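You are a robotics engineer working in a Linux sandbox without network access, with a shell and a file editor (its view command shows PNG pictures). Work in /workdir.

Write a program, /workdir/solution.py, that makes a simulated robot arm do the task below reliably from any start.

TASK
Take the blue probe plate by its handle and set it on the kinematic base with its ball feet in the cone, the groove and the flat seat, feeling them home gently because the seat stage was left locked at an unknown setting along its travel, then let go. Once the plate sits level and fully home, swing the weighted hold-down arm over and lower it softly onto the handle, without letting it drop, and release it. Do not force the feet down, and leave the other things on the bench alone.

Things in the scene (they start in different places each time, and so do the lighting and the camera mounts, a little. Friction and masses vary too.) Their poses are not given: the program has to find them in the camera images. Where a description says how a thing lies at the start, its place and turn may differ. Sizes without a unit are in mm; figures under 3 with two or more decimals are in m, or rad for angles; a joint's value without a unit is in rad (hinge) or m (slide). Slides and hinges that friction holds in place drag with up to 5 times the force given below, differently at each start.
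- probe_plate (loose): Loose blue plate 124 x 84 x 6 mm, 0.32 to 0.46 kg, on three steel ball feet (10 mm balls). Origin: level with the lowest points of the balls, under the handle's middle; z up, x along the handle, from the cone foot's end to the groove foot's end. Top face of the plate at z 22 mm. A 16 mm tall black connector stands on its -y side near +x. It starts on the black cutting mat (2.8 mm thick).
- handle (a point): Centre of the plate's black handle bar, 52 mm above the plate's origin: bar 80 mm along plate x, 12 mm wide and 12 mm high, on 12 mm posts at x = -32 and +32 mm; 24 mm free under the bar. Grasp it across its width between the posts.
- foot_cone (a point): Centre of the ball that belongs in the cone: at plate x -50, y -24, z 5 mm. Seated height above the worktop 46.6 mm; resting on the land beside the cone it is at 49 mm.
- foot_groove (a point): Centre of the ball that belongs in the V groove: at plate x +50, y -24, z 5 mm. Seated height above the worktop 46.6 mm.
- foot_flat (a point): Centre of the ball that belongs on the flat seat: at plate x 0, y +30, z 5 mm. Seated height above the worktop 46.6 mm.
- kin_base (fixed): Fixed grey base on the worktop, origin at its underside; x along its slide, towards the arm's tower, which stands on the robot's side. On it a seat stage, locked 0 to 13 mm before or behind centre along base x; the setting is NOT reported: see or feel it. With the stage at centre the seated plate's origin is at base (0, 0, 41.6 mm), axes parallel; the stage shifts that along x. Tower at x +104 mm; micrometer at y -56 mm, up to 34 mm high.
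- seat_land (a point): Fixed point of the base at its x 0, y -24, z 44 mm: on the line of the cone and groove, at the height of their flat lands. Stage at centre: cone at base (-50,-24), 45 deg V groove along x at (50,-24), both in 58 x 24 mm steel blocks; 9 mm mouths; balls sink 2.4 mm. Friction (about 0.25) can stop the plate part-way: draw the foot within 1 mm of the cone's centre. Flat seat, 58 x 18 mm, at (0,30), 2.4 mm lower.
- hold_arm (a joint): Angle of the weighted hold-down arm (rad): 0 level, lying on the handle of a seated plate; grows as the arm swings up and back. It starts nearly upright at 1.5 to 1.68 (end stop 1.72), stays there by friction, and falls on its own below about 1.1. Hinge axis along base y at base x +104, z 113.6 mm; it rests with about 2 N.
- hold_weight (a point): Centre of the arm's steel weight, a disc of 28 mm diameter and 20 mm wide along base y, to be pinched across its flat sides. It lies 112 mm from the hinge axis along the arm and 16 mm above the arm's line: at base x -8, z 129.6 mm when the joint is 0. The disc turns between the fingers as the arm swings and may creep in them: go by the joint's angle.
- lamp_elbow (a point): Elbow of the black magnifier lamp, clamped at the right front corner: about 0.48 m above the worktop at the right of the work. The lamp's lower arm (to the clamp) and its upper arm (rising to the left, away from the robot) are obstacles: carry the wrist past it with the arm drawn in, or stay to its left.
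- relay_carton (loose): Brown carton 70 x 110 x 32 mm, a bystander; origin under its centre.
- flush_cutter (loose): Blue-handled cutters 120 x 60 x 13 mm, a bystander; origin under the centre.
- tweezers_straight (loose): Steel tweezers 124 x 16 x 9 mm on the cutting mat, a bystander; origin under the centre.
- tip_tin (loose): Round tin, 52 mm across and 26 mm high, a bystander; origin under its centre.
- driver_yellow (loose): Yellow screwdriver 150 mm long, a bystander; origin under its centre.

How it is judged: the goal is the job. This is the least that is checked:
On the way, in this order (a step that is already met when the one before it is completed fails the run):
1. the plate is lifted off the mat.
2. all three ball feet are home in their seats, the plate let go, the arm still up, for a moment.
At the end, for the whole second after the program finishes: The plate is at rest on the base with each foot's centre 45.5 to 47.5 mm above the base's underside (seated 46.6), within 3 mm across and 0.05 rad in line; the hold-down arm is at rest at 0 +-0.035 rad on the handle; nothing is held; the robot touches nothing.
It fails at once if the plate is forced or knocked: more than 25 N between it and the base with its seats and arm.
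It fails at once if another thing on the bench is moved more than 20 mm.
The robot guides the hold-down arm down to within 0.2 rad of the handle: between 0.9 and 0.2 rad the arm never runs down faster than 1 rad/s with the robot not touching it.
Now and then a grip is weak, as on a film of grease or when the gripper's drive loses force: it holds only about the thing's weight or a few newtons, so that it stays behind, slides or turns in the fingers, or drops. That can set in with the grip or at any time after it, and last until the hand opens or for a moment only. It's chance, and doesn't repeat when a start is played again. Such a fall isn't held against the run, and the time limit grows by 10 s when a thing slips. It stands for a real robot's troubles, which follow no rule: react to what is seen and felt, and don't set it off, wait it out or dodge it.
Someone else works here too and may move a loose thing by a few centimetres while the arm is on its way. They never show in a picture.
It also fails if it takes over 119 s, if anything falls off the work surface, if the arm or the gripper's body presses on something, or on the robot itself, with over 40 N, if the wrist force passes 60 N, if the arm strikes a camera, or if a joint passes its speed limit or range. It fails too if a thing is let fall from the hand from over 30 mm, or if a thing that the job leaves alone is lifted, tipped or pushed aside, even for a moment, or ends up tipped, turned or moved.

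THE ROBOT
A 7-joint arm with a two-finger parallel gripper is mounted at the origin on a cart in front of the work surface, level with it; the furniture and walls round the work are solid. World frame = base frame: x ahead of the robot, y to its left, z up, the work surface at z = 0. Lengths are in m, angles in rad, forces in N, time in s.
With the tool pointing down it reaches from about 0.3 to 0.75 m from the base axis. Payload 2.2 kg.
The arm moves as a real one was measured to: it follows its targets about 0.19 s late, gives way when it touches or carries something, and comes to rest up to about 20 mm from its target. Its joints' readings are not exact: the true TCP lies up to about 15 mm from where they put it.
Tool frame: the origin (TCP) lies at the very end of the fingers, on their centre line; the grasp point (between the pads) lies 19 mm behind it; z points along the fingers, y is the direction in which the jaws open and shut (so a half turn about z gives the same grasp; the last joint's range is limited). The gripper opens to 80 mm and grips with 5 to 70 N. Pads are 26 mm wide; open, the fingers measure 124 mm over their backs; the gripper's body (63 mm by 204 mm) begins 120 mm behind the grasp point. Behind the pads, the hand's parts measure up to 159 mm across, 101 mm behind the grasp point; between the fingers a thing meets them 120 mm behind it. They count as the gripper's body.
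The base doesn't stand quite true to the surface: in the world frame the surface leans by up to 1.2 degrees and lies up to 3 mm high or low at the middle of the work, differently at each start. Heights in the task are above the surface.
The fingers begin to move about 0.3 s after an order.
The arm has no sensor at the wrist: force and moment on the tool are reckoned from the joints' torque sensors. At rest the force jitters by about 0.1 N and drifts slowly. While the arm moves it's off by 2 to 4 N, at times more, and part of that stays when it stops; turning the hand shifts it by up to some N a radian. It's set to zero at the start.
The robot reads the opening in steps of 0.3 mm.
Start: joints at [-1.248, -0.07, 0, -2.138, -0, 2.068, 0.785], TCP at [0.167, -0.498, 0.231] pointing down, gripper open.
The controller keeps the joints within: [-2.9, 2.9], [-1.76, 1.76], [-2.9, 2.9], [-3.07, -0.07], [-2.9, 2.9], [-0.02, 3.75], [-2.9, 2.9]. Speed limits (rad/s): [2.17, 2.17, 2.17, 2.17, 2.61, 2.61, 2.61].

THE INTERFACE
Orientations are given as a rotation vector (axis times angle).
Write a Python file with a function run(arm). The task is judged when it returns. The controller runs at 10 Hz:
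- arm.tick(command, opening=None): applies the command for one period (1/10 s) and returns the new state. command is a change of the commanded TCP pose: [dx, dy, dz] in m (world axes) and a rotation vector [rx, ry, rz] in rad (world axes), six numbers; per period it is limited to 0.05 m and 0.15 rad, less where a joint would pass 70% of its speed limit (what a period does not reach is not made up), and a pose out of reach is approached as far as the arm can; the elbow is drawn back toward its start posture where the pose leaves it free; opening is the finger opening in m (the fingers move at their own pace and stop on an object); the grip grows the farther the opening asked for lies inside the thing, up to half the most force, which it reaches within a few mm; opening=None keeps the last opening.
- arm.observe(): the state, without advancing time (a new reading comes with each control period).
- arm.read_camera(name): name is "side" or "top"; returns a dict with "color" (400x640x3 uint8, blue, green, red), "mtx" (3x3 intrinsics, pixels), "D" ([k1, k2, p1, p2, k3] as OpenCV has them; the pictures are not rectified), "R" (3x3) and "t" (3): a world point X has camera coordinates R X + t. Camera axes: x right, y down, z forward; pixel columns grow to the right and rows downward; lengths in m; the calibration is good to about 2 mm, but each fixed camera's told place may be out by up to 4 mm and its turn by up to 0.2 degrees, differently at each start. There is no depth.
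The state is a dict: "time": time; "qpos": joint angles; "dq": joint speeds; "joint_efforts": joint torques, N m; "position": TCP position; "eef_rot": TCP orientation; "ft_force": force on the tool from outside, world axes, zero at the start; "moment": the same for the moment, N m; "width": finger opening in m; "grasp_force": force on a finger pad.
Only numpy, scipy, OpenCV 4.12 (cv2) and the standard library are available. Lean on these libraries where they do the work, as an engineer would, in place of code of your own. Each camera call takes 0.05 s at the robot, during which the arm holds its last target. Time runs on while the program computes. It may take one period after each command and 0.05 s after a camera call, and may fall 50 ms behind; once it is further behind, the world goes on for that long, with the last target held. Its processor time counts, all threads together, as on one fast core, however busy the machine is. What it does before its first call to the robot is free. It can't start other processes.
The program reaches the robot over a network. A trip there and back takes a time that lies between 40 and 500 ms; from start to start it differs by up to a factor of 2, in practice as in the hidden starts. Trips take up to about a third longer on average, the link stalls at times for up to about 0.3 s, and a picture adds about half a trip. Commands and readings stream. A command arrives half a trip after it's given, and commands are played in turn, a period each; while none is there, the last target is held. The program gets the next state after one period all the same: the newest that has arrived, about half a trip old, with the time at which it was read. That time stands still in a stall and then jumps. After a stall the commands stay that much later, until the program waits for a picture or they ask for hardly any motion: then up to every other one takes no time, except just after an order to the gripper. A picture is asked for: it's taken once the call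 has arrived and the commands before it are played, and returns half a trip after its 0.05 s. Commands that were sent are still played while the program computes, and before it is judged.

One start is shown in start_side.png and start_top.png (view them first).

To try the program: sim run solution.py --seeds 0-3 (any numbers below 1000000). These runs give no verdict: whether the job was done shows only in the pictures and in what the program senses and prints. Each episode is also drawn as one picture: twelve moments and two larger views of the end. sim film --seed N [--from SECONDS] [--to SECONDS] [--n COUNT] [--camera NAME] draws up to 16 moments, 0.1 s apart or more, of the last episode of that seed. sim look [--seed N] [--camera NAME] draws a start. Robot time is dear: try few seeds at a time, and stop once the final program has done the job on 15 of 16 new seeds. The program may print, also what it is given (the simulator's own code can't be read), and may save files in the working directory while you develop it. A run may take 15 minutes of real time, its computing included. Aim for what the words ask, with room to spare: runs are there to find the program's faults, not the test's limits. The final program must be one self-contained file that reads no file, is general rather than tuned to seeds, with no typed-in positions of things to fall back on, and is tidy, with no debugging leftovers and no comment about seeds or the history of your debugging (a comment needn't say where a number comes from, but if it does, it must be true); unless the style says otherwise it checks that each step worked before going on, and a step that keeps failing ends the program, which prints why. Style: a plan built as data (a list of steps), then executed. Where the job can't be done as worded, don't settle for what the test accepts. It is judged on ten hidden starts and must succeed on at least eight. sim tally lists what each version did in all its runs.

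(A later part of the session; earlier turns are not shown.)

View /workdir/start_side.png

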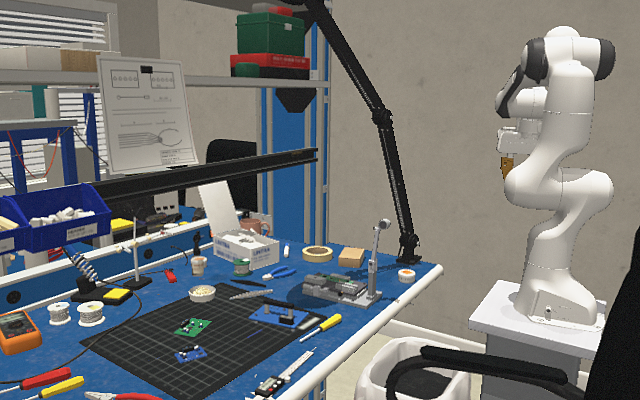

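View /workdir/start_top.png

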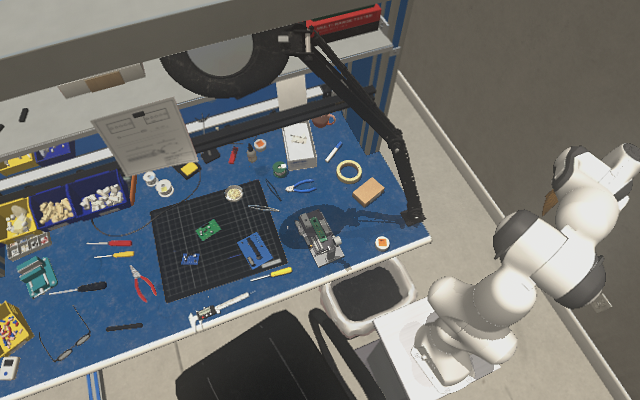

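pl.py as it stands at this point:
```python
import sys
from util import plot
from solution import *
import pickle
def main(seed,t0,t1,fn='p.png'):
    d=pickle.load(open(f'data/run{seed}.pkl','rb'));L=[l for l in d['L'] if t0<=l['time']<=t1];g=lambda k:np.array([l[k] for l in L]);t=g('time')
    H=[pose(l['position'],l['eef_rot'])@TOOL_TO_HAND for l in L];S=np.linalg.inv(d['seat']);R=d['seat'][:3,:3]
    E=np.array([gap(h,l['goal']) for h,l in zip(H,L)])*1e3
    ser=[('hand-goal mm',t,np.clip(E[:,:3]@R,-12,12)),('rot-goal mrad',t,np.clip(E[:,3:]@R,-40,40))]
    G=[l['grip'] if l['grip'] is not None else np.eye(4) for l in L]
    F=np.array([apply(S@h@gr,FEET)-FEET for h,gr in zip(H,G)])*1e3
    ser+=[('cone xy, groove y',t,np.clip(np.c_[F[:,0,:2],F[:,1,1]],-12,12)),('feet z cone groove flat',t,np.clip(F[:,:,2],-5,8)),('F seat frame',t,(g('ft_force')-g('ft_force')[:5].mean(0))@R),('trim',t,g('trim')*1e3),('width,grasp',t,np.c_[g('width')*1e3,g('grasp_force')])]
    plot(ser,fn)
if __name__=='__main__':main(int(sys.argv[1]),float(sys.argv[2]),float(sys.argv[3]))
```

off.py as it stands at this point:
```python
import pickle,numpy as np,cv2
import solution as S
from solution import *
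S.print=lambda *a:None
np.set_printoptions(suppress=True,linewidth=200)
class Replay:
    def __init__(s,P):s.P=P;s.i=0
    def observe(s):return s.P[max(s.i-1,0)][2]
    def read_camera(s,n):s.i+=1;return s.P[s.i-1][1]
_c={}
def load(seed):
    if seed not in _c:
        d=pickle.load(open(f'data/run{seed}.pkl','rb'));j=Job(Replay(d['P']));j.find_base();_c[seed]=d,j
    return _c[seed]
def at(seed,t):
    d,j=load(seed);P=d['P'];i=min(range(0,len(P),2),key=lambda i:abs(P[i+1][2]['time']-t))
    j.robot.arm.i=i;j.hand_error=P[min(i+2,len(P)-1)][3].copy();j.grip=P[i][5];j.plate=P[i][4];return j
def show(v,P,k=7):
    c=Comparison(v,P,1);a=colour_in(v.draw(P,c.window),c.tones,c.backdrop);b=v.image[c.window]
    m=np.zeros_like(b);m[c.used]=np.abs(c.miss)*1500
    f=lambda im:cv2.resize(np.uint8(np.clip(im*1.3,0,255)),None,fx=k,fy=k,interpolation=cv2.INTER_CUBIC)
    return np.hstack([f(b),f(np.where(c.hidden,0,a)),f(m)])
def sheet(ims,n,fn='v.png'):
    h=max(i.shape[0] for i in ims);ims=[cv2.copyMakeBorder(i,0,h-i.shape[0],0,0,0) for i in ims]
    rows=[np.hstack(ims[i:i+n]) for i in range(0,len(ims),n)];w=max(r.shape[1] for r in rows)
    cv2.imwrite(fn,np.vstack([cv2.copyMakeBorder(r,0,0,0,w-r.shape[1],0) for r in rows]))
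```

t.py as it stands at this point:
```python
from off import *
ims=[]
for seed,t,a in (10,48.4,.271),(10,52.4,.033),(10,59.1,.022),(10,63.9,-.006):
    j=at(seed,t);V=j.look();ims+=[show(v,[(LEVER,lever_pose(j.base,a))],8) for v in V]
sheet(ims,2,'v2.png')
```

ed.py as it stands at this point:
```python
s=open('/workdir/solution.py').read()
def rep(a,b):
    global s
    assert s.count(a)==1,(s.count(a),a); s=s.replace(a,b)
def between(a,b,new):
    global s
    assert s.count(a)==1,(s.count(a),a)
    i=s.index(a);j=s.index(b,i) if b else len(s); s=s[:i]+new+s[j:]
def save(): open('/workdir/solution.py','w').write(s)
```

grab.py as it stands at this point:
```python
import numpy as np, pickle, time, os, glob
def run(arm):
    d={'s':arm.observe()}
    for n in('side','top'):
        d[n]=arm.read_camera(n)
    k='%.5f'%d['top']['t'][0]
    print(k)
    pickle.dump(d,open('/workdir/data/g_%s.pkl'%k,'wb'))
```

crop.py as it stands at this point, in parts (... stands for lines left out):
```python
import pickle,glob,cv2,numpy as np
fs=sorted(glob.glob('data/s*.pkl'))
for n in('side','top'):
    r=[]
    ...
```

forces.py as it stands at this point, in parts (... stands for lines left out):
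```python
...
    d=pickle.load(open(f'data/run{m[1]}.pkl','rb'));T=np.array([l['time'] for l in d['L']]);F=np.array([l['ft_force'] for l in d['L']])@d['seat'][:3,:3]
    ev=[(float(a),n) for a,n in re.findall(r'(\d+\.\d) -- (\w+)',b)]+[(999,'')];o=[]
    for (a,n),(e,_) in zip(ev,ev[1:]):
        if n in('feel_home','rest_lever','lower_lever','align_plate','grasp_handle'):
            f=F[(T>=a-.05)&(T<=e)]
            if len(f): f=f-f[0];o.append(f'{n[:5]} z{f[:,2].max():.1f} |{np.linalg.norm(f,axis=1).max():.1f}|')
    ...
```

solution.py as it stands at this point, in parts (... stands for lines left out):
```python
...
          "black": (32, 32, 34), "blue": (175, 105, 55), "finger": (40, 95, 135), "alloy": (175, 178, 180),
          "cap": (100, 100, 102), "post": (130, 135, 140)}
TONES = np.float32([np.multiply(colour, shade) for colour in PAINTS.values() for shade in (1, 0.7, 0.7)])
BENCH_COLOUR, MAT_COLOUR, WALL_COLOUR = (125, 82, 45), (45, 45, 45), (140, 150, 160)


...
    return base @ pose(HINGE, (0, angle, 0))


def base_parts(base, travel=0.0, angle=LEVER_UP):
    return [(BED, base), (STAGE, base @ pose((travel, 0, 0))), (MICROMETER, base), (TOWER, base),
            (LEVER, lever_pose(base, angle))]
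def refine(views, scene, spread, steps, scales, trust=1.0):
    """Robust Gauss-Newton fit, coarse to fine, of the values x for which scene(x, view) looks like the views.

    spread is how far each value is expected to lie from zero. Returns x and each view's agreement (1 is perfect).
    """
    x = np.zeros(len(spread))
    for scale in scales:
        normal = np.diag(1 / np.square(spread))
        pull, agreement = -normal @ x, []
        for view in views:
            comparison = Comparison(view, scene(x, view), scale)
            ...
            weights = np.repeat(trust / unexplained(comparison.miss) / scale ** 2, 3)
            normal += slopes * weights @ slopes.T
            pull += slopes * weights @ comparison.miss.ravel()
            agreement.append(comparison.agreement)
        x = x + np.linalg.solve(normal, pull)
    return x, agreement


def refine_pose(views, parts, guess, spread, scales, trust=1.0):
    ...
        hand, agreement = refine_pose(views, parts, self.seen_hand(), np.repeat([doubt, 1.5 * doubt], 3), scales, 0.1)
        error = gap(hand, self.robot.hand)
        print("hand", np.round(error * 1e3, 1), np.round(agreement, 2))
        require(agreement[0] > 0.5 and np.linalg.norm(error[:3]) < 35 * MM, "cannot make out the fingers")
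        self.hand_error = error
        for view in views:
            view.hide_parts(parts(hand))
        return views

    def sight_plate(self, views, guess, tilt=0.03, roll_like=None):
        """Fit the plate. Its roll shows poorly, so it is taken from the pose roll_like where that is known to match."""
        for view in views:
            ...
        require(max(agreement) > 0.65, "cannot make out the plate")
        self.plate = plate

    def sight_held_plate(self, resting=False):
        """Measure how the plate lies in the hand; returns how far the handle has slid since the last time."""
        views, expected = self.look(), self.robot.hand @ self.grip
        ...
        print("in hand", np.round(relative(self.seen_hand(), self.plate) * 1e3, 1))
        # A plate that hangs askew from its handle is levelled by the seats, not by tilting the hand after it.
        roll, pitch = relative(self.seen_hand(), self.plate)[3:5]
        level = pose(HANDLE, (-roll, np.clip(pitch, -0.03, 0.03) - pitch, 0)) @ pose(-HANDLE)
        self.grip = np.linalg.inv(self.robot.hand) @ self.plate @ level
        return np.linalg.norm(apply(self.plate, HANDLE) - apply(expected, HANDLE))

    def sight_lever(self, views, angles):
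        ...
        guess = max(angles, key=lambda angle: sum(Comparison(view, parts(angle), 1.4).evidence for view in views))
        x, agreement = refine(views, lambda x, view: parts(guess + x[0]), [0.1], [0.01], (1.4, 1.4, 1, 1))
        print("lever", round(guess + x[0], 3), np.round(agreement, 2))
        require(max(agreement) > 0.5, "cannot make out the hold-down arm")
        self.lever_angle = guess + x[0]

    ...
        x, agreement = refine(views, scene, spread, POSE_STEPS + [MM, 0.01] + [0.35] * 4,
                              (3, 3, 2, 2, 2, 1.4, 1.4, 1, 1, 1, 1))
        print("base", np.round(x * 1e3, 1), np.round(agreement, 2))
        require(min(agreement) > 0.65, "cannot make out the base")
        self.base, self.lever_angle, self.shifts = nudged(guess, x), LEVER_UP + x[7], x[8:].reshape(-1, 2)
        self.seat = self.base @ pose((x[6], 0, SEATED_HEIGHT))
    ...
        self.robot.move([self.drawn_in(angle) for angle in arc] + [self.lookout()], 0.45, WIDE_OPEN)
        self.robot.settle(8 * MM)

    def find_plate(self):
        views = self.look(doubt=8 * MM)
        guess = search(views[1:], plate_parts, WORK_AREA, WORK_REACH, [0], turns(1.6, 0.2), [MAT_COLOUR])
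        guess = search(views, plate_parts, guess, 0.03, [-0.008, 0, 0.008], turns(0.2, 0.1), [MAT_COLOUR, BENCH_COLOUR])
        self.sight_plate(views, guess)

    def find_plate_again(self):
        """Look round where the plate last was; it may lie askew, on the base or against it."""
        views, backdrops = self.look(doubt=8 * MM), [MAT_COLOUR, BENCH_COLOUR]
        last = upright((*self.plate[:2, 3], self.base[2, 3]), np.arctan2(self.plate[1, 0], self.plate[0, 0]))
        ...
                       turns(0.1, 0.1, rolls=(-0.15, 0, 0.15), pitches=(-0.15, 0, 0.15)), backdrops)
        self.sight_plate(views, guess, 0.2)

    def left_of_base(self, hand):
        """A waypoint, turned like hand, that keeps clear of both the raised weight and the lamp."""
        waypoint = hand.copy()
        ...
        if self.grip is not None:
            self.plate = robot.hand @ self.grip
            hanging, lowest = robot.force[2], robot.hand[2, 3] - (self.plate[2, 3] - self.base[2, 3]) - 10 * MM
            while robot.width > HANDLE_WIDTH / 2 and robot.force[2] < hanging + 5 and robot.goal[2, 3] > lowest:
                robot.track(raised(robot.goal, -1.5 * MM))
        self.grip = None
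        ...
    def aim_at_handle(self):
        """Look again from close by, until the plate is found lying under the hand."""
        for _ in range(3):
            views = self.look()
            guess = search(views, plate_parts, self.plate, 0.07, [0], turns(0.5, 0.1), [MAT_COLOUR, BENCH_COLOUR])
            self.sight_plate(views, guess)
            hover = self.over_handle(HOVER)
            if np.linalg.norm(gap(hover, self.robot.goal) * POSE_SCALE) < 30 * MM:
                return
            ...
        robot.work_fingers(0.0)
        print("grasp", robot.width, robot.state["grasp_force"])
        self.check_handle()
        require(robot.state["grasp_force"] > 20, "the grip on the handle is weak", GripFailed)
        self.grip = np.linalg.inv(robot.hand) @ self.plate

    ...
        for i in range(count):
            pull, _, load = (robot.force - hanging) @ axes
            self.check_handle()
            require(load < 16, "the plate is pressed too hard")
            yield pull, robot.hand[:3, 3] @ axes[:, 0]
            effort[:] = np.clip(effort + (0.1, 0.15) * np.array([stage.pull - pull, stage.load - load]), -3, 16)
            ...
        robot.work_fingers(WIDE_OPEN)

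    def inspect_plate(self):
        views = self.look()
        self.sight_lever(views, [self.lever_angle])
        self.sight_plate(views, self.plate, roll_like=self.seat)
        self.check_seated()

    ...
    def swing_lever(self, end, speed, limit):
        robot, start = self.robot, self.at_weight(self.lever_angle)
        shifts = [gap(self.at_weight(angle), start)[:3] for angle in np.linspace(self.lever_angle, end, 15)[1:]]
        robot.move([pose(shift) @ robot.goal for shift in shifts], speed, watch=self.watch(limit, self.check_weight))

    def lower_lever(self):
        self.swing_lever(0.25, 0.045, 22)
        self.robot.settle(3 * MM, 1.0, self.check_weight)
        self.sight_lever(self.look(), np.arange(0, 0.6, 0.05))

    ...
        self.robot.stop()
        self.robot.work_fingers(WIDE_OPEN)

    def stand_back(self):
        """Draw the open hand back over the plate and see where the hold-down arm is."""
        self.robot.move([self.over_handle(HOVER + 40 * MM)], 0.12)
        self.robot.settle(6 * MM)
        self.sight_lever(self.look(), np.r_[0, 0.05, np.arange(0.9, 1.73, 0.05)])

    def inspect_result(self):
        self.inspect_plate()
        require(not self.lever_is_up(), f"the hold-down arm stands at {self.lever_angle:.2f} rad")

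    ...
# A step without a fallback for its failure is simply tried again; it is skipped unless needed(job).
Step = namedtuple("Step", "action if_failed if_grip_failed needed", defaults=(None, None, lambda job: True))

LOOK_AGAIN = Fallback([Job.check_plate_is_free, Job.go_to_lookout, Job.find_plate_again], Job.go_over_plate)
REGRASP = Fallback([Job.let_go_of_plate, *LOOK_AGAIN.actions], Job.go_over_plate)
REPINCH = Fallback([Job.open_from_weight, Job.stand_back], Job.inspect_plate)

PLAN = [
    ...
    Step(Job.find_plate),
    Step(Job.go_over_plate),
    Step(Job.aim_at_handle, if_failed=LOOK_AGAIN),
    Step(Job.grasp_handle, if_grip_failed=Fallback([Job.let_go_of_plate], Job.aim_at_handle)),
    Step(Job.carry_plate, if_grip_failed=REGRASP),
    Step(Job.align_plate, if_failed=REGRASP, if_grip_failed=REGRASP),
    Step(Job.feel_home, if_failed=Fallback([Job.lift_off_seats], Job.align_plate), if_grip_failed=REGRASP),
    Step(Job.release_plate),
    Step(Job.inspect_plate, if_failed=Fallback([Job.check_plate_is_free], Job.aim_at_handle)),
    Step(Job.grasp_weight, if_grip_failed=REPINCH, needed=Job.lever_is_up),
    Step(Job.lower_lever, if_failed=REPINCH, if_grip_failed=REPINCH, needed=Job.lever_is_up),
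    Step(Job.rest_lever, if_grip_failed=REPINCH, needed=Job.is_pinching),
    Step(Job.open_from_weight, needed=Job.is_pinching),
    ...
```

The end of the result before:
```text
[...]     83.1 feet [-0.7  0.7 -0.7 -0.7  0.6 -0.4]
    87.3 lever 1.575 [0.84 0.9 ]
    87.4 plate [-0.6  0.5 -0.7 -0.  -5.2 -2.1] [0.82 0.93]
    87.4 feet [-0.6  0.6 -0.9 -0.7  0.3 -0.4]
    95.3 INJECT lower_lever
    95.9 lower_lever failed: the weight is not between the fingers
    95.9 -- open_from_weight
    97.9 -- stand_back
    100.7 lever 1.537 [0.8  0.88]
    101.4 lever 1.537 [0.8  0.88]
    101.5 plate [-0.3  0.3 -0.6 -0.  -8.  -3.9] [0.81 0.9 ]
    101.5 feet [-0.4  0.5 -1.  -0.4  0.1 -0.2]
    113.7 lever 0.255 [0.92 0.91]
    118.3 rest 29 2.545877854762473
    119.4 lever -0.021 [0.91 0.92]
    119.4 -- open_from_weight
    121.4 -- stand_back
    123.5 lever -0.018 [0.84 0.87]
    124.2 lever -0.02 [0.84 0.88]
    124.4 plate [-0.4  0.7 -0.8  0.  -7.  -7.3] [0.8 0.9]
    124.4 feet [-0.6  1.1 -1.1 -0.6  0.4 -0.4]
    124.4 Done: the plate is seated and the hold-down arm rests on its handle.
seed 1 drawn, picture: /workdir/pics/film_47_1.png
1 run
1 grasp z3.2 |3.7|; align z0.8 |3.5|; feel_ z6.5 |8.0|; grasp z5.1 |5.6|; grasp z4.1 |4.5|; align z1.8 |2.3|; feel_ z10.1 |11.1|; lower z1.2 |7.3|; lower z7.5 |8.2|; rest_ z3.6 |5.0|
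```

```bash
cd /workdir; python3 pl.py 1 45 54; sim film --seed 1 --from 48 --to 51.2 --n 8 | tail -1; cat > t.py <<'E'
from off import *
from multiprocessing import Pool
def f(seed):
    d,j=load(seed);t=d['P'][5][2]['time'];j=at(seed,t);V=j.look();true=j.plate;out=[];rng=np.random.default_rng(seed)
    for c in [j.base,nudged(true,np.r_[.13,.05,0,0,0,0]),nudged(true,np.r_[0,.17,0,0,0,0]),true]:
        g=search(V,plate_parts,c,.05,np.arange(0,.05,.006),turns(.6,.2,(-.3,0,.3),(-.3,0,.3)),[BENCH_COLOUR,MAT_COLOUR])
        T,ag=refine_pose(V,plate_parts,g,[.01]*3+[.2,.2,.1],(2,2,1.4,1.4,1,1,1,1));cs=[Comparison(v,plate_parts(T),1) for v in V]
        out.append(f"{np.linalg.norm(gap(T,true)[:3])*1e3:4.0f} {ag[0]:.2f} {ag[1]:.2f} e{cs[0].evidence/cs[0].used.sum():.2f} {cs[1].evidence/max(cs[1].used.sum(),1):.2f}")
    return seed,' | '.join(out)
for r in Pool(4).map(f,[1,3,4,5,6,7,8,9,10,11,12,13]):print(*r)
E
OMP_NUM_THREADS=1 python3 t.py; ls -t pics | head -1
```

View /workdir/p.png

```text
picture: /workdir/pics/part_0_1.png
1  108 0.23 0.61 e-0.13 0.30 |  151 0.68 0.00 e0.40 0.00 |  212 0.40 0.53 e0.08 0.13 |    0 0.89 0.85 e0.78 0.71
3  247 0.62 0.53 e0.14 0.15 |  124 0.59 0.64 e0.23 0.22 |  132 0.52 0.51 e0.13 0.10 |   26 0.85 0.82 e0.64 0.60
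4  296 0.49 0.22 e0.17 -0.19 |  117 0.71 0.99 e0.34 2.31 |  135 0.65 0.70 e0.24 0.15 |    0 0.88 0.83 e0.58 0.66
5  253 0.64 0.69 e0.46 0.53 |  125 0.81 0.57 e0.51 0.09 |  220 0.52 0.39 e0.07 0.08 |    1 0.87 0.88 e0.83 0.75
6  249 0.72 0.21 e0.49 -0.15 |  129 0.66 0.66 e0.34 0.07 |  213 0.57 0.29 e0.16 -0.04 |    0 0.92 0.90 e0.82 0.62
7  248 0.62 0.67 e0.34 0.43 |  115 0.73 0.58 e0.38 0.12 |  214 0.54 0.43 e0.15 0.08 |    1 0.86 0.86 e0.72 0.69
8  187 0.42 0.47 e0.12 0.22 |  149 0.69 0.74 e0.23 0.46 |  185 0.50 0.53 e0.11 0.10 |   16 0.85 0.90 e0.59 0.87
9  265 0.77 0.29 e0.42 -0.07 |  115 0.69 0.68 e0.42 0.13 |  203 0.53 0.47 e0.13 0.09 |   22 0.87 0.84 e0.64 0.52
10  191 0.58 0.76 e0.12 0.22 |  144 0.66 0.00 e0.22 0.00 |  219 0.50 0.55 e0.08 0.08 |    1 0.89 0.82 e0.43 0.47
11  182 0.55 0.13 e0.21 -0.15 |  201 0.35 0.42 e-0.19 -0.11 |  146 0.58 0.61 e0.16 0.12 |    0 0.87 0.88 e0.64 0.72
12   99 0.45 0.36 e0.12 0.06 |  139 0.65 0.65 e0.33 0.21 |  220 0.55 0.31 e0.08 0.09 |    1 0.91 0.90 e0.88 0.83
13  224 0.52 0.98 e0.22 0.94 |  137 0.65 0.65 e0.36 0.08 |  142 0.62 0.72 e0.25 0.12 |   33 0.90 0.95 e0.75 0.64
part_0_1.png
```

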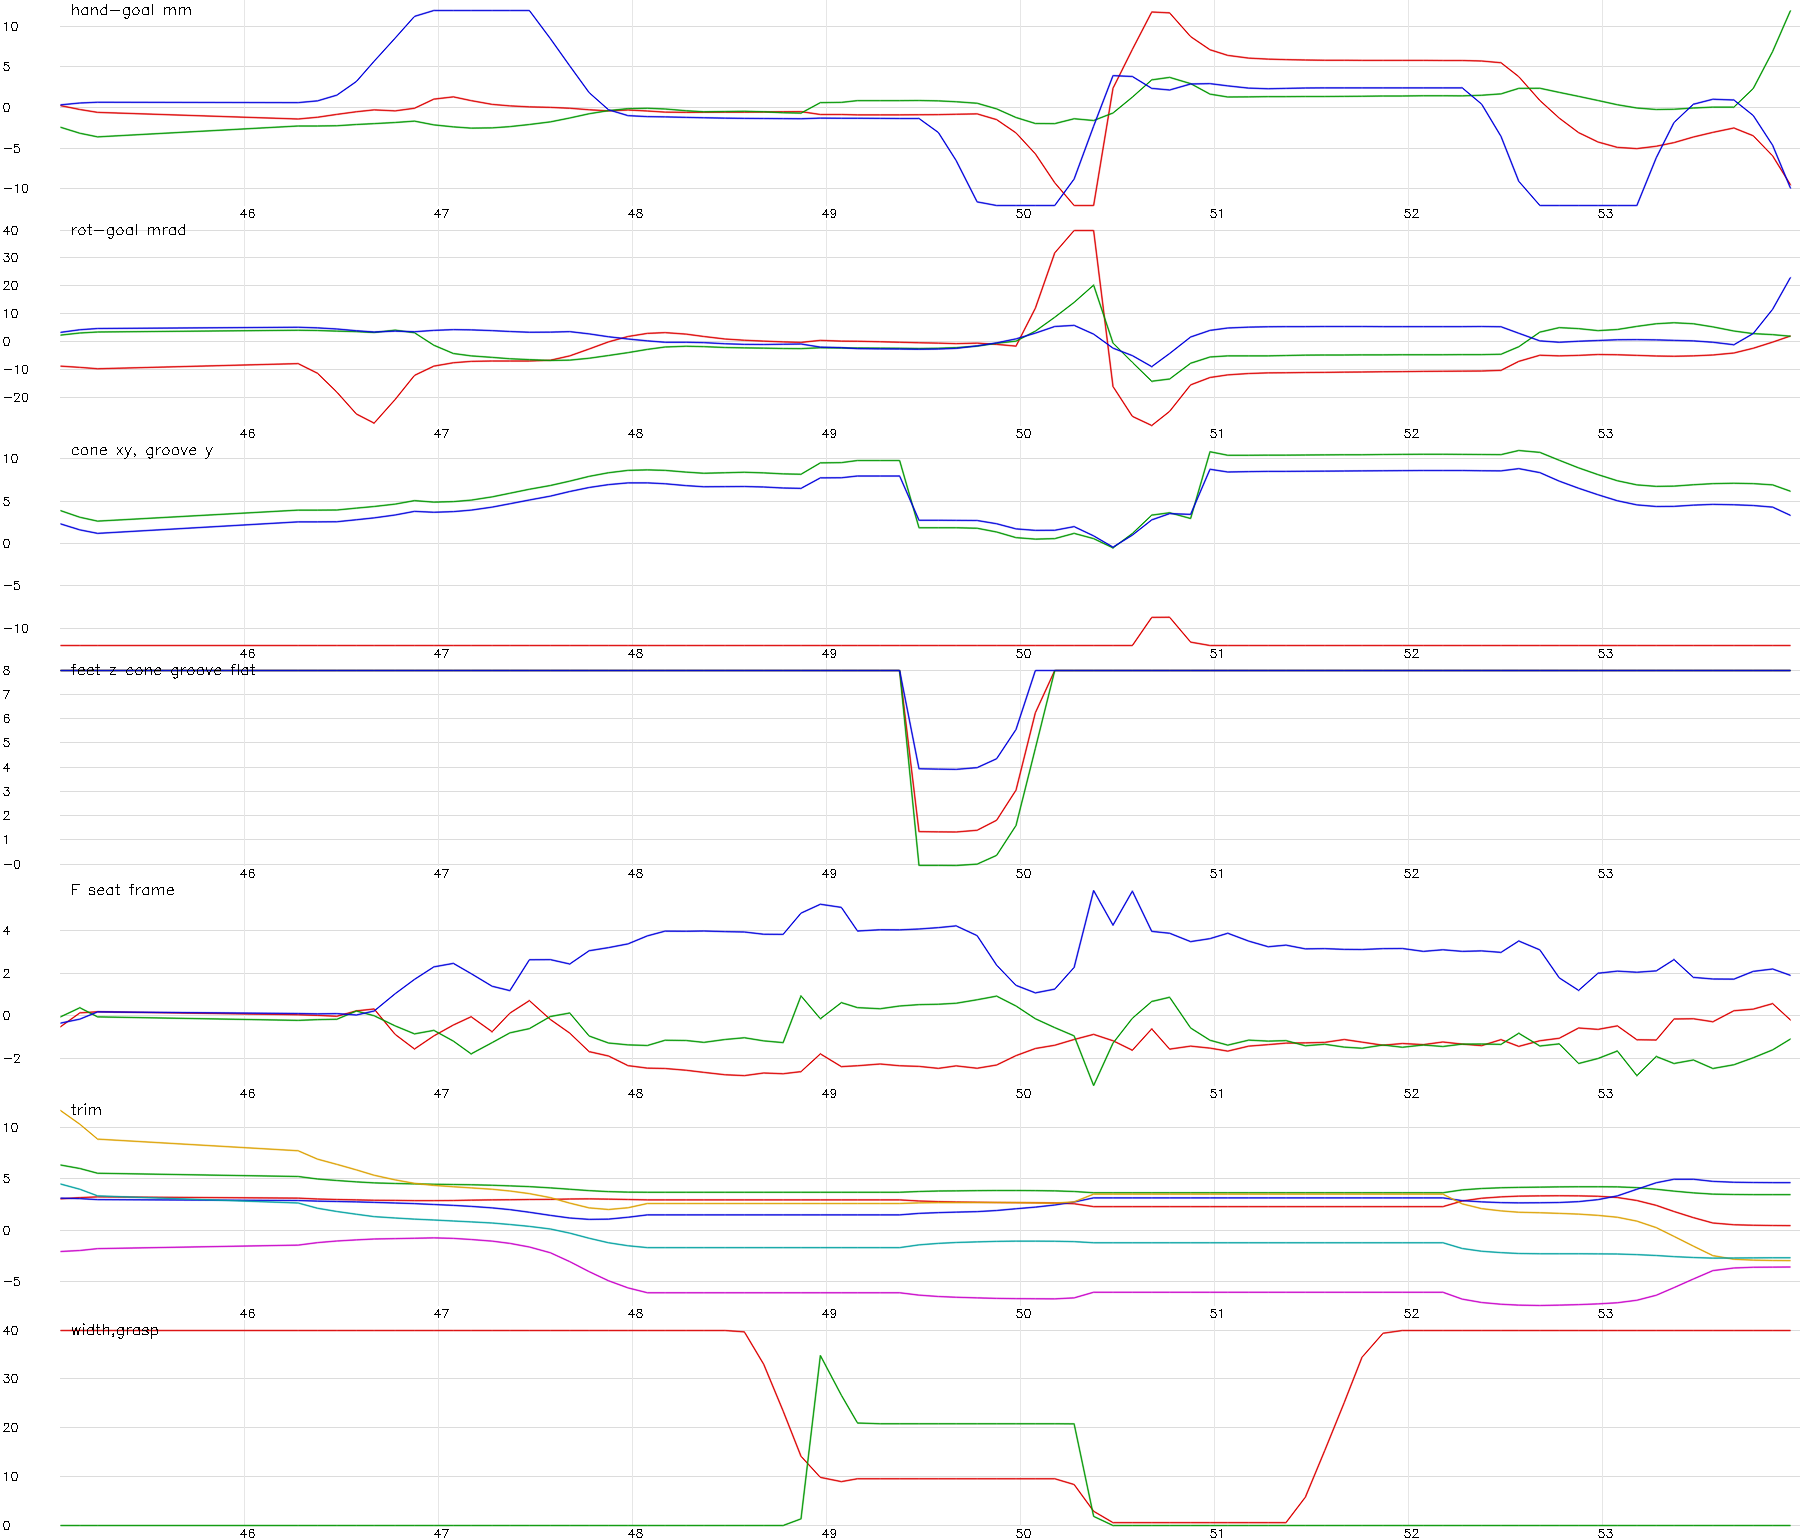

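```bash
cd /workdir; python3 - <<'E'
from ed import *
import ed,re
rep("Returns x and each view's agreement (1 is perfect).","Returns x and the agreement (1 is perfect).")
rep("pull, agreement = -normal @ x, []","pull, agreements, areas = -normal @ x, [], []")
rep("            agreement.append(comparison.agreement)\n","            agreements.append(comparison.agreement)\n            areas.append(1 + len(comparison.miss))\n")
rep("    return x, agreement\n","    return x, np.average(agreements, weights=areas)\n")
rep("agreement[0] > 0.5 and","agreement > 0.5 and")
rep("require(min(agreement) > 0.65,","require(agreement > 0.7,")
rep("require(max(agreement) > 0.5,","require(agreement > 0.5,")
between("    def sight_plate(","    def sight_held_plate",'''    def fit_plate(self, views, guess, tilt, roll_like=None):
        """The plate's pose and agreement. Its roll shows poorly, so it is copied from roll_like where given."""
        for view in views:
            view.hide_parts([(TOWER, self.base), (LEVER, lever_pose(self.base, self.lever_angle))])
        spread = [0.01, 0.01, 0.01, tilt, tilt, 0.1]
        if roll_like is not None:
            guess = turned_about_handle(guess, (relative(guess, roll_like)[3], 0, 0))
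            spread[3] = 0.0003
        return refine_pose(views, plate_parts, guess, spread, (2, 2, 1.4, 1.4, 1, 1, 1, 1))

    def sight_plate(self, views, guess, tilt, roll_like):
        """Measure the plate where it is known to be."""
        plate, agreement = self.fit_plate(views, guess, tilt, roll_like)
        print("plate", np.round(relative(self.seat, plate) * 1e3, 1), np.round(agreement, 2))
        require(agreement > 0.65, "cannot make out the plate")
        self.plate = plate

    def locate_plate(self, views, near):
        """Find the plate round the pose near: lying level or, after a fall, askew on or against the base."""
        level = upright((*near[:2, 3], self.base[2, 3]), np.arctan2(near[1, 0], near[0, 0]))
        askew = turns(0.6, 0.2, rolls=(-0.3, 0, 0.3, 0.6), pitches=(-0.3, 0, 0.3))
        fits = []
        for rotations, tilt in ((turns(0.5, 0.1), 0.05), (askew, 0.2)):
            guess = search(views, plate_parts, level, 0.09, np.arange(-3, 50, 6) * MM, rotations, PLATE_BACKDROPS)
            fits.append(self.fit_plate(views, guess, tilt))
            if fits[-1][1] > 0.82:
                break
        plate, agreement = max(fits, key=lambda fit: fit[1])
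        print("located", np.round(relative(self.seat, plate) * 1e3, 1), np.round([f[1] for f in fits], 2))
        require(agreement > 0.75, "cannot find the plate")
        self.plate = plate

''')
rep('''        level = pose(HANDLE, (-roll, np.clip(pitch, -0.03, 0.03) - pitch, 0)) @ pose(-HANDLE)
        self.grip = np.linalg.inv(self.robot.hand) @ self.plate @ level
''','''        levelled = turned_about_handle(self.plate, (-roll, np.clip(pitch, -0.03, 0.03) - pitch, 0))
        self.grip = np.linalg.inv(self.robot.hand) @ levelled
''')
rep("def base_parts(",'''def turned_about_handle(plate, turn):
    return plate @ pose(HANDLE, turn) @ pose(-HANDLE)


def base_parts(''')
rep("BENCH_COLOUR, MAT_COLOUR, WALL_COLOUR = (125, 82, 45), (45, 45, 45), (140, 150, 160)","BENCH_COLOUR, MAT_COLOUR = (125, 82, 45), (45, 45, 45)\nPLATE_BACKDROPS = (MAT_COLOUR, BENCH_COLOUR)")
between("    def find_plate(self)","    def left_of_base",'''    def find_plate(self):
        views = self.look(doubt=8 * MM)
        self.locate_plate(views, search(views[1:], plate_parts, WORK_AREA, WORK_REACH, [0], turns(1.6, 0.2), [MAT_COLOUR]))

    def find_plate_again(self):
        self.locate_plate(self.look(doubt=8 * MM), self.plate)

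''')
rep('''            views = self.look()
            guess = search(views, plate_parts, self.plate, 0.07, [0], turns(0.5, 0.1), [MAT_COLOUR, BENCH_COLOUR])
            self.sight_plate(views, guess)
''','''            self.locate_plate(self.look(), self.plate)
''')
rep("self.sight_plate(views, self.plate, roll_like=self.seat)","self.sight_plate(views, self.plate, 0.03, roll_like=self.seat)")
rep('robot.state["grasp_force"] > 20','robot.state["grasp_force"] > 28')
rep("hanging + 5 ","hanging + 6 ")
rep('''            require(load < 16,''','''            require(robot.goal[2, 3] - robot.hand[2, 3] < 10 * MM, "the fingers slid down the handle", GripFailed)
            require(load < 16,''')
rep('''        self.swing_lever(0.25, 0.045, 22)
''','''        self.swing_lever(0.16, 0.045, 22)
''')
rep("speed, watch=self.watch(limit, self.check_weight))\n","speed, watch=self.watch(limit, self.check_weight))\n        self.lever_angle = end\n")
between("    def stand_back","    def inspect_result",'''    def stand_back(self):
        self.robot.move([self.over_handle(HOVER + 40 * MM)], 0.12)
        self.robot.settle(6 * MM)

    def find_lever(self):
        self.sight_lever(self.look(), np.arange(0, 1.73, 0.05))

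''')
rep("REGRASP = Fallback([Job.let_go_of_plate, *LOOK_AGAIN.actions], Job.go_over_plate)","REGRASP = Fallback([Job.let_go_of_plate], Job.aim_at_handle)")
rep("[Job.check_plate_is_free, Job.go_to_lookout,","[Job.go_to_lookout,")
rep("if_grip_failed=Fallback([Job.let_go_of_plate], Job.aim_at_handle))","if_grip_failed=REGRASP)")
rep("Job.stand_back], Job.inspect_plate)","Job.stand_back, Job.find_lever], Job.inspect_plate)")
rep("Step(Job.lower_lever, if_failed=REPINCH,","Step(Job.lower_lever, if_failed=Fallback([], Job.rest_lever),")
save()
E
sed -i "s/'align_plate','grasp_handle')/'align_plate','grasp_handle','carry_plate','grasp_weight')/; s/{n\[:5\]}/{n[:7]}/" forces.py
sim run grab.py --seeds 100-129 > g.log; python3 - <<'E'
import re,os
t=open('/workdir/g.log').read()
for s,k in re.findall(r'seed (\d+):.*?printed:\s+(\S+)',t,flags=re.S):
    os.rename(f'/workdir/data/g_{k}.pkl',f'/workdir/data/s{int(s):03d}.pkl')
E
cat > t.py <<'E'
from off import *
import glob
from multiprocessing import Pool
def f(fn):
    d=pickle.load(open(fn,'rb'));P=[(n,d[n],d['s']) for n in('side','top')]*2;out=[];S.print=lambda *a:out.append(a)
    j=Job(Replay(P))
    try:
        j.find_base();V=j.photograph();j.locate_plate(V,search(V[1:],plate_parts,WORK_AREA,WORK_REACH,[0],turns(1.6,.2),[MAT_COLOUR]))
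    except StepFailed as e: return fn,'FAIL',e,out
    return fn[-7:-4],(j.base[:3,3]*1e3).round(0),'s',round(out[0][1][6],1),'lever',round(j.lever_angle,2),out[0][2],out[1][1],out[1][2]
for r in Pool(4).map(f,sorted(glob.glob('data/s*.pkl'))):print(*r)
E
OMP_NUM_THREADS=1 python3 t.py
```

```text
000 [504. 179.  -4.] s 7.2 lever 1.66 0.84 [  18.2 -258.1  -38.3    9.   -10.4 -248.4] [0.9]
001 [511. 264.   1.] s -4.4 lever 1.57 0.8 [ -32.6 -139.1  -38.7   17.8   -5.6 -117.7] [0.87]
002 [559. 235.  -4.] s 2.0 lever 1.62 0.84 [  57.3 -165.6  -39.3    8.1   -6.7 -347.7] [0.87]
003 [525. 196.  -3.] s -11.0 lever 1.58 0.85 [ -17.5 -205.4  -38.4    8.2   -5.2   -4. ] [0.9]
004 [572. 172.  -0.] s 2.5 lever 1.57 0.83 [  76.9 -217.1  -38.3   13.1   -7.9  222.8] [0.89]
005 [582. 182.  -3.] s -11.6 lever 1.58 0.79 [ 102.7 -233.9  -38.3    7.5   -6.  -393.6] [0.9]
006 [564. 213.   1.] s 11.8 lever 1.62 0.86 [  31.8 -191.4  -38.8   -0.5    1.2  424.3] [0.91]
007 [526. 221.   3.] s -5.2 lever 1.66 0.84 [  36.  -198.9  -39.5    4.7   -9.3 -192.5] [0.88]
008 [529. 217.   1.] s 9.0 lever 1.57 0.88 [ -42.1 -177.3  -38.8    7.7   -4.4 -448.8] [0.89]
009 [554. 236.  -8.] s 5.1 lever 1.67 0.86 [  -0.8 -200.8  -38.9    1.4    1.8 -429. ] [0.9]
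010 [533. 197.  -3.] s -0.2 lever 1.52 0.85 [  60.3 -212.   -39.2   26.1   -3.4  -35.6] [0.9]
011 [542. 208.  -7.] s -9.6 lever 1.67 0.84 [  43.4 -210.3  -38.8    2.3   -0.7  140.3] [0.88]
012 [556. 273.  -2.] s -4.6 lever 1.54 0.81 [  58.2 -132.6  -39.1   15.1    2.   284.6] [0.9]
013 [537. 219.   0.] s -11.4 lever 1.67 0.85 [  53.7 -178.7  -38.7    8.    -0.6  334.9] [0.91]
014 [595. 247.  -4.] s 3.3 lever 1.61 0.87 [  47.3 -200.   -38.    11.6   -8.1 -569. ] [0.88]
015 [569. 180.  -7.] s 1.4 lever 1.53 0.86 [  99.4 -237.9  -38.3   12.6   -2.1  596.1] [0.91]
016 [563. 194.   2.] s 2.9 lever 1.51 0.87 [  41.5 -200.9  -38.3  -15.2    0.5   55.7] [0.88]
017 [558. 179.   2.] s -8.1 lever 1.57 0.86 [  64.4 -240.2  -38.7   -8.4    3.8  226.7] [0.88]
018 [506. 191.  -4.] s 11.6 lever 1.61 0.86 [  19.4 -210.7  -38.4   12.5    1.7  453. ] [0.9]
019 [471. 276.  -0.] s -5.4 lever 1.63 0.85 [ -21.6 -138.1  -38.3   23.1   -5.2   98.9] [0.9]
100 [554. 204.  -6.] s 11.4 lever 1.61 0.83 [  71.  -202.5  -39.1    3.6    1.4  179.7] [0.9]
101 [534. 251.  -5.] s -5.7 lever 1.67 0.82 [ -27.8 -142.3  -38.4    3.8   -8.5   97.9] [0.89]
102 [552. 196.   0.] s 3.9 lever 1.59 0.82 [  51.8 -201.8  -39.5   -3.2    5.2   -4.8] [0.89]
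103 [507. 248.  -5.] s 8.8 lever 1.53 0.84 [ -86.3 -148.3  -38.4    1.6    0.   151.3] [0.92]
104 [523. 210.  -1.] s -3.0 lever 1.63 0.83 [  48.2 -213.3  -38.7   18.7   -5.8  364.2] [0.88]
105 [531. 264.  -0.] s -2.6 lever 1.55 0.78 [   7.1 -135.5  -38.1    5.     1.5  358.1] [0.87]
106 [510. 212.  -1.] s 11.5 lever 1.52 0.85 [  -8.5 -191.6  -39.6   -1.    -2.2 -339. ] [0.9]
107 [543. 168.  -3.] s -0.8 lever 1.52 0.86 [   1.7 -243.8  -39.1    4.9   -1.7 -573.7] [0.9]
108 [523. 174.  -0.] s -6.7 lever 1.52 0.81 [  -7.3 -241.9  -38.3    3.4   -6.9  -83.4] [0.89]
109 [554. 191.  -6.] s 1.6 lever 1.54 0.85 [   5.8 -206.   -37.9    0.1   -3.    77.6] [0.9]
110 [523. 162.   6.] s -7.2 lever 1.65 0.87 [   2.1 -252.7  -39.5    7.3   -4.8 -191.3] [0.89]
111 [545. 130.   2.] s 6.5 lever 1.52 0.87 [  -7.9 -275.6  -38.5   -2.3   -0.8  116.1] [0.91]
112 [519. 218.   0.] s -10.7 lever 1.59 0.84 [  59.9 -209.7  -39.1   -3.3   -1.5  514.2] [0.91]
113 [539. 169.   0.] s -2.1 lever 1.69 0.86 [  -7.5 -236.4  -38.1    6.6   -3.3  -69.3] [0.93]
114 [550. 231.  -3.] s 2.7 lever 1.62 0.85 [  13.1 -181.1  -39.2    2.7   -7.2 -485.2] [0.9]
115 [576. 187.  -4.] s -13.1 lever 1.52 0.8 [  43.2 -236.2  -38.3    4.3   -7.5 -472.4] [0.89]
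116 [509. 212.   5.] s -0.1 lever 1.6 0.85 [ -55.5 -186.4  -39.8    2.3   -1.6 -670.4] [0.88]
117 [584. 232.  -5.] s -0.1 lever 1.55 0.87 [  80.  -194.   -38.8    6.8   -4.4 -287.5] [0.9]
118 [564. 266.  -3.] s -0.1 lever 1.52 0.85 [  58.6 -166.8  -37.4   10.8    9.5  594.4] [0.9]
119 [538. 188.  -7.] s 6.7 lever 1.51 0.82 [  29.4 -234.9  -37.7    9.6    1.4  429.1] [0.89]
120 [556. 183.  -5.] s 1.4 lever 1.6 0.85 [  19.4 -223.2  -38.7    8.8    2.8 -240.8] [0.87]
121 [496. 214.  -3.] s 1.5 lever 1.64 0.87 [ -38.1 -193.2  -39.3   -8.7   -1.5  133. ] [0.91]
122 [566. 236.   0.] s 8.0 lever 1.6 0.8 [  27.8 -196.1  -38.7   -3.    -3.7   64.3] [0.91]
123 [526. 127.   3.] s -8.6 lever 1.65 0.85 [   2.4 -289.6  -38.3    4.4    2.9 -238. ] [0.88]
124 [573. 174.  -5.] s 3.7 lever 1.67 0.81 [  10.9 -242.   -38.9   10.1   -8.1 -310.9] [0.87]
125 [534. 239.   1.] s -10.7 lever 1.65 0.78 [  38.4 -162.4  -38.3    5.7    2.5  309.9] [0.86]
126 [517. 203.   1.] s -9.9 lever 1.52 0.84 [ -62.8 -183.5  -39.     8.2   -6.1 -618.5] [0.9]
127 [542. 226.  -0.] s -5.5 lever 1.61 0.87 [ -20.5 -166.8  -38.7    3.5   -7.2 -670.2] [0.91]
128 [532. 242.  -6.] s -11.3 lever 1.61 0.84 [  16.1 -181.2  -38.5   13.3   -9.3 -169.9] [0.9]
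129 [538. 146.   1.] s 6.9 lever 1.64 0.87 [ -43.5 -293.7  -39.    -0.2    5.6  463.1] [0.88]
```

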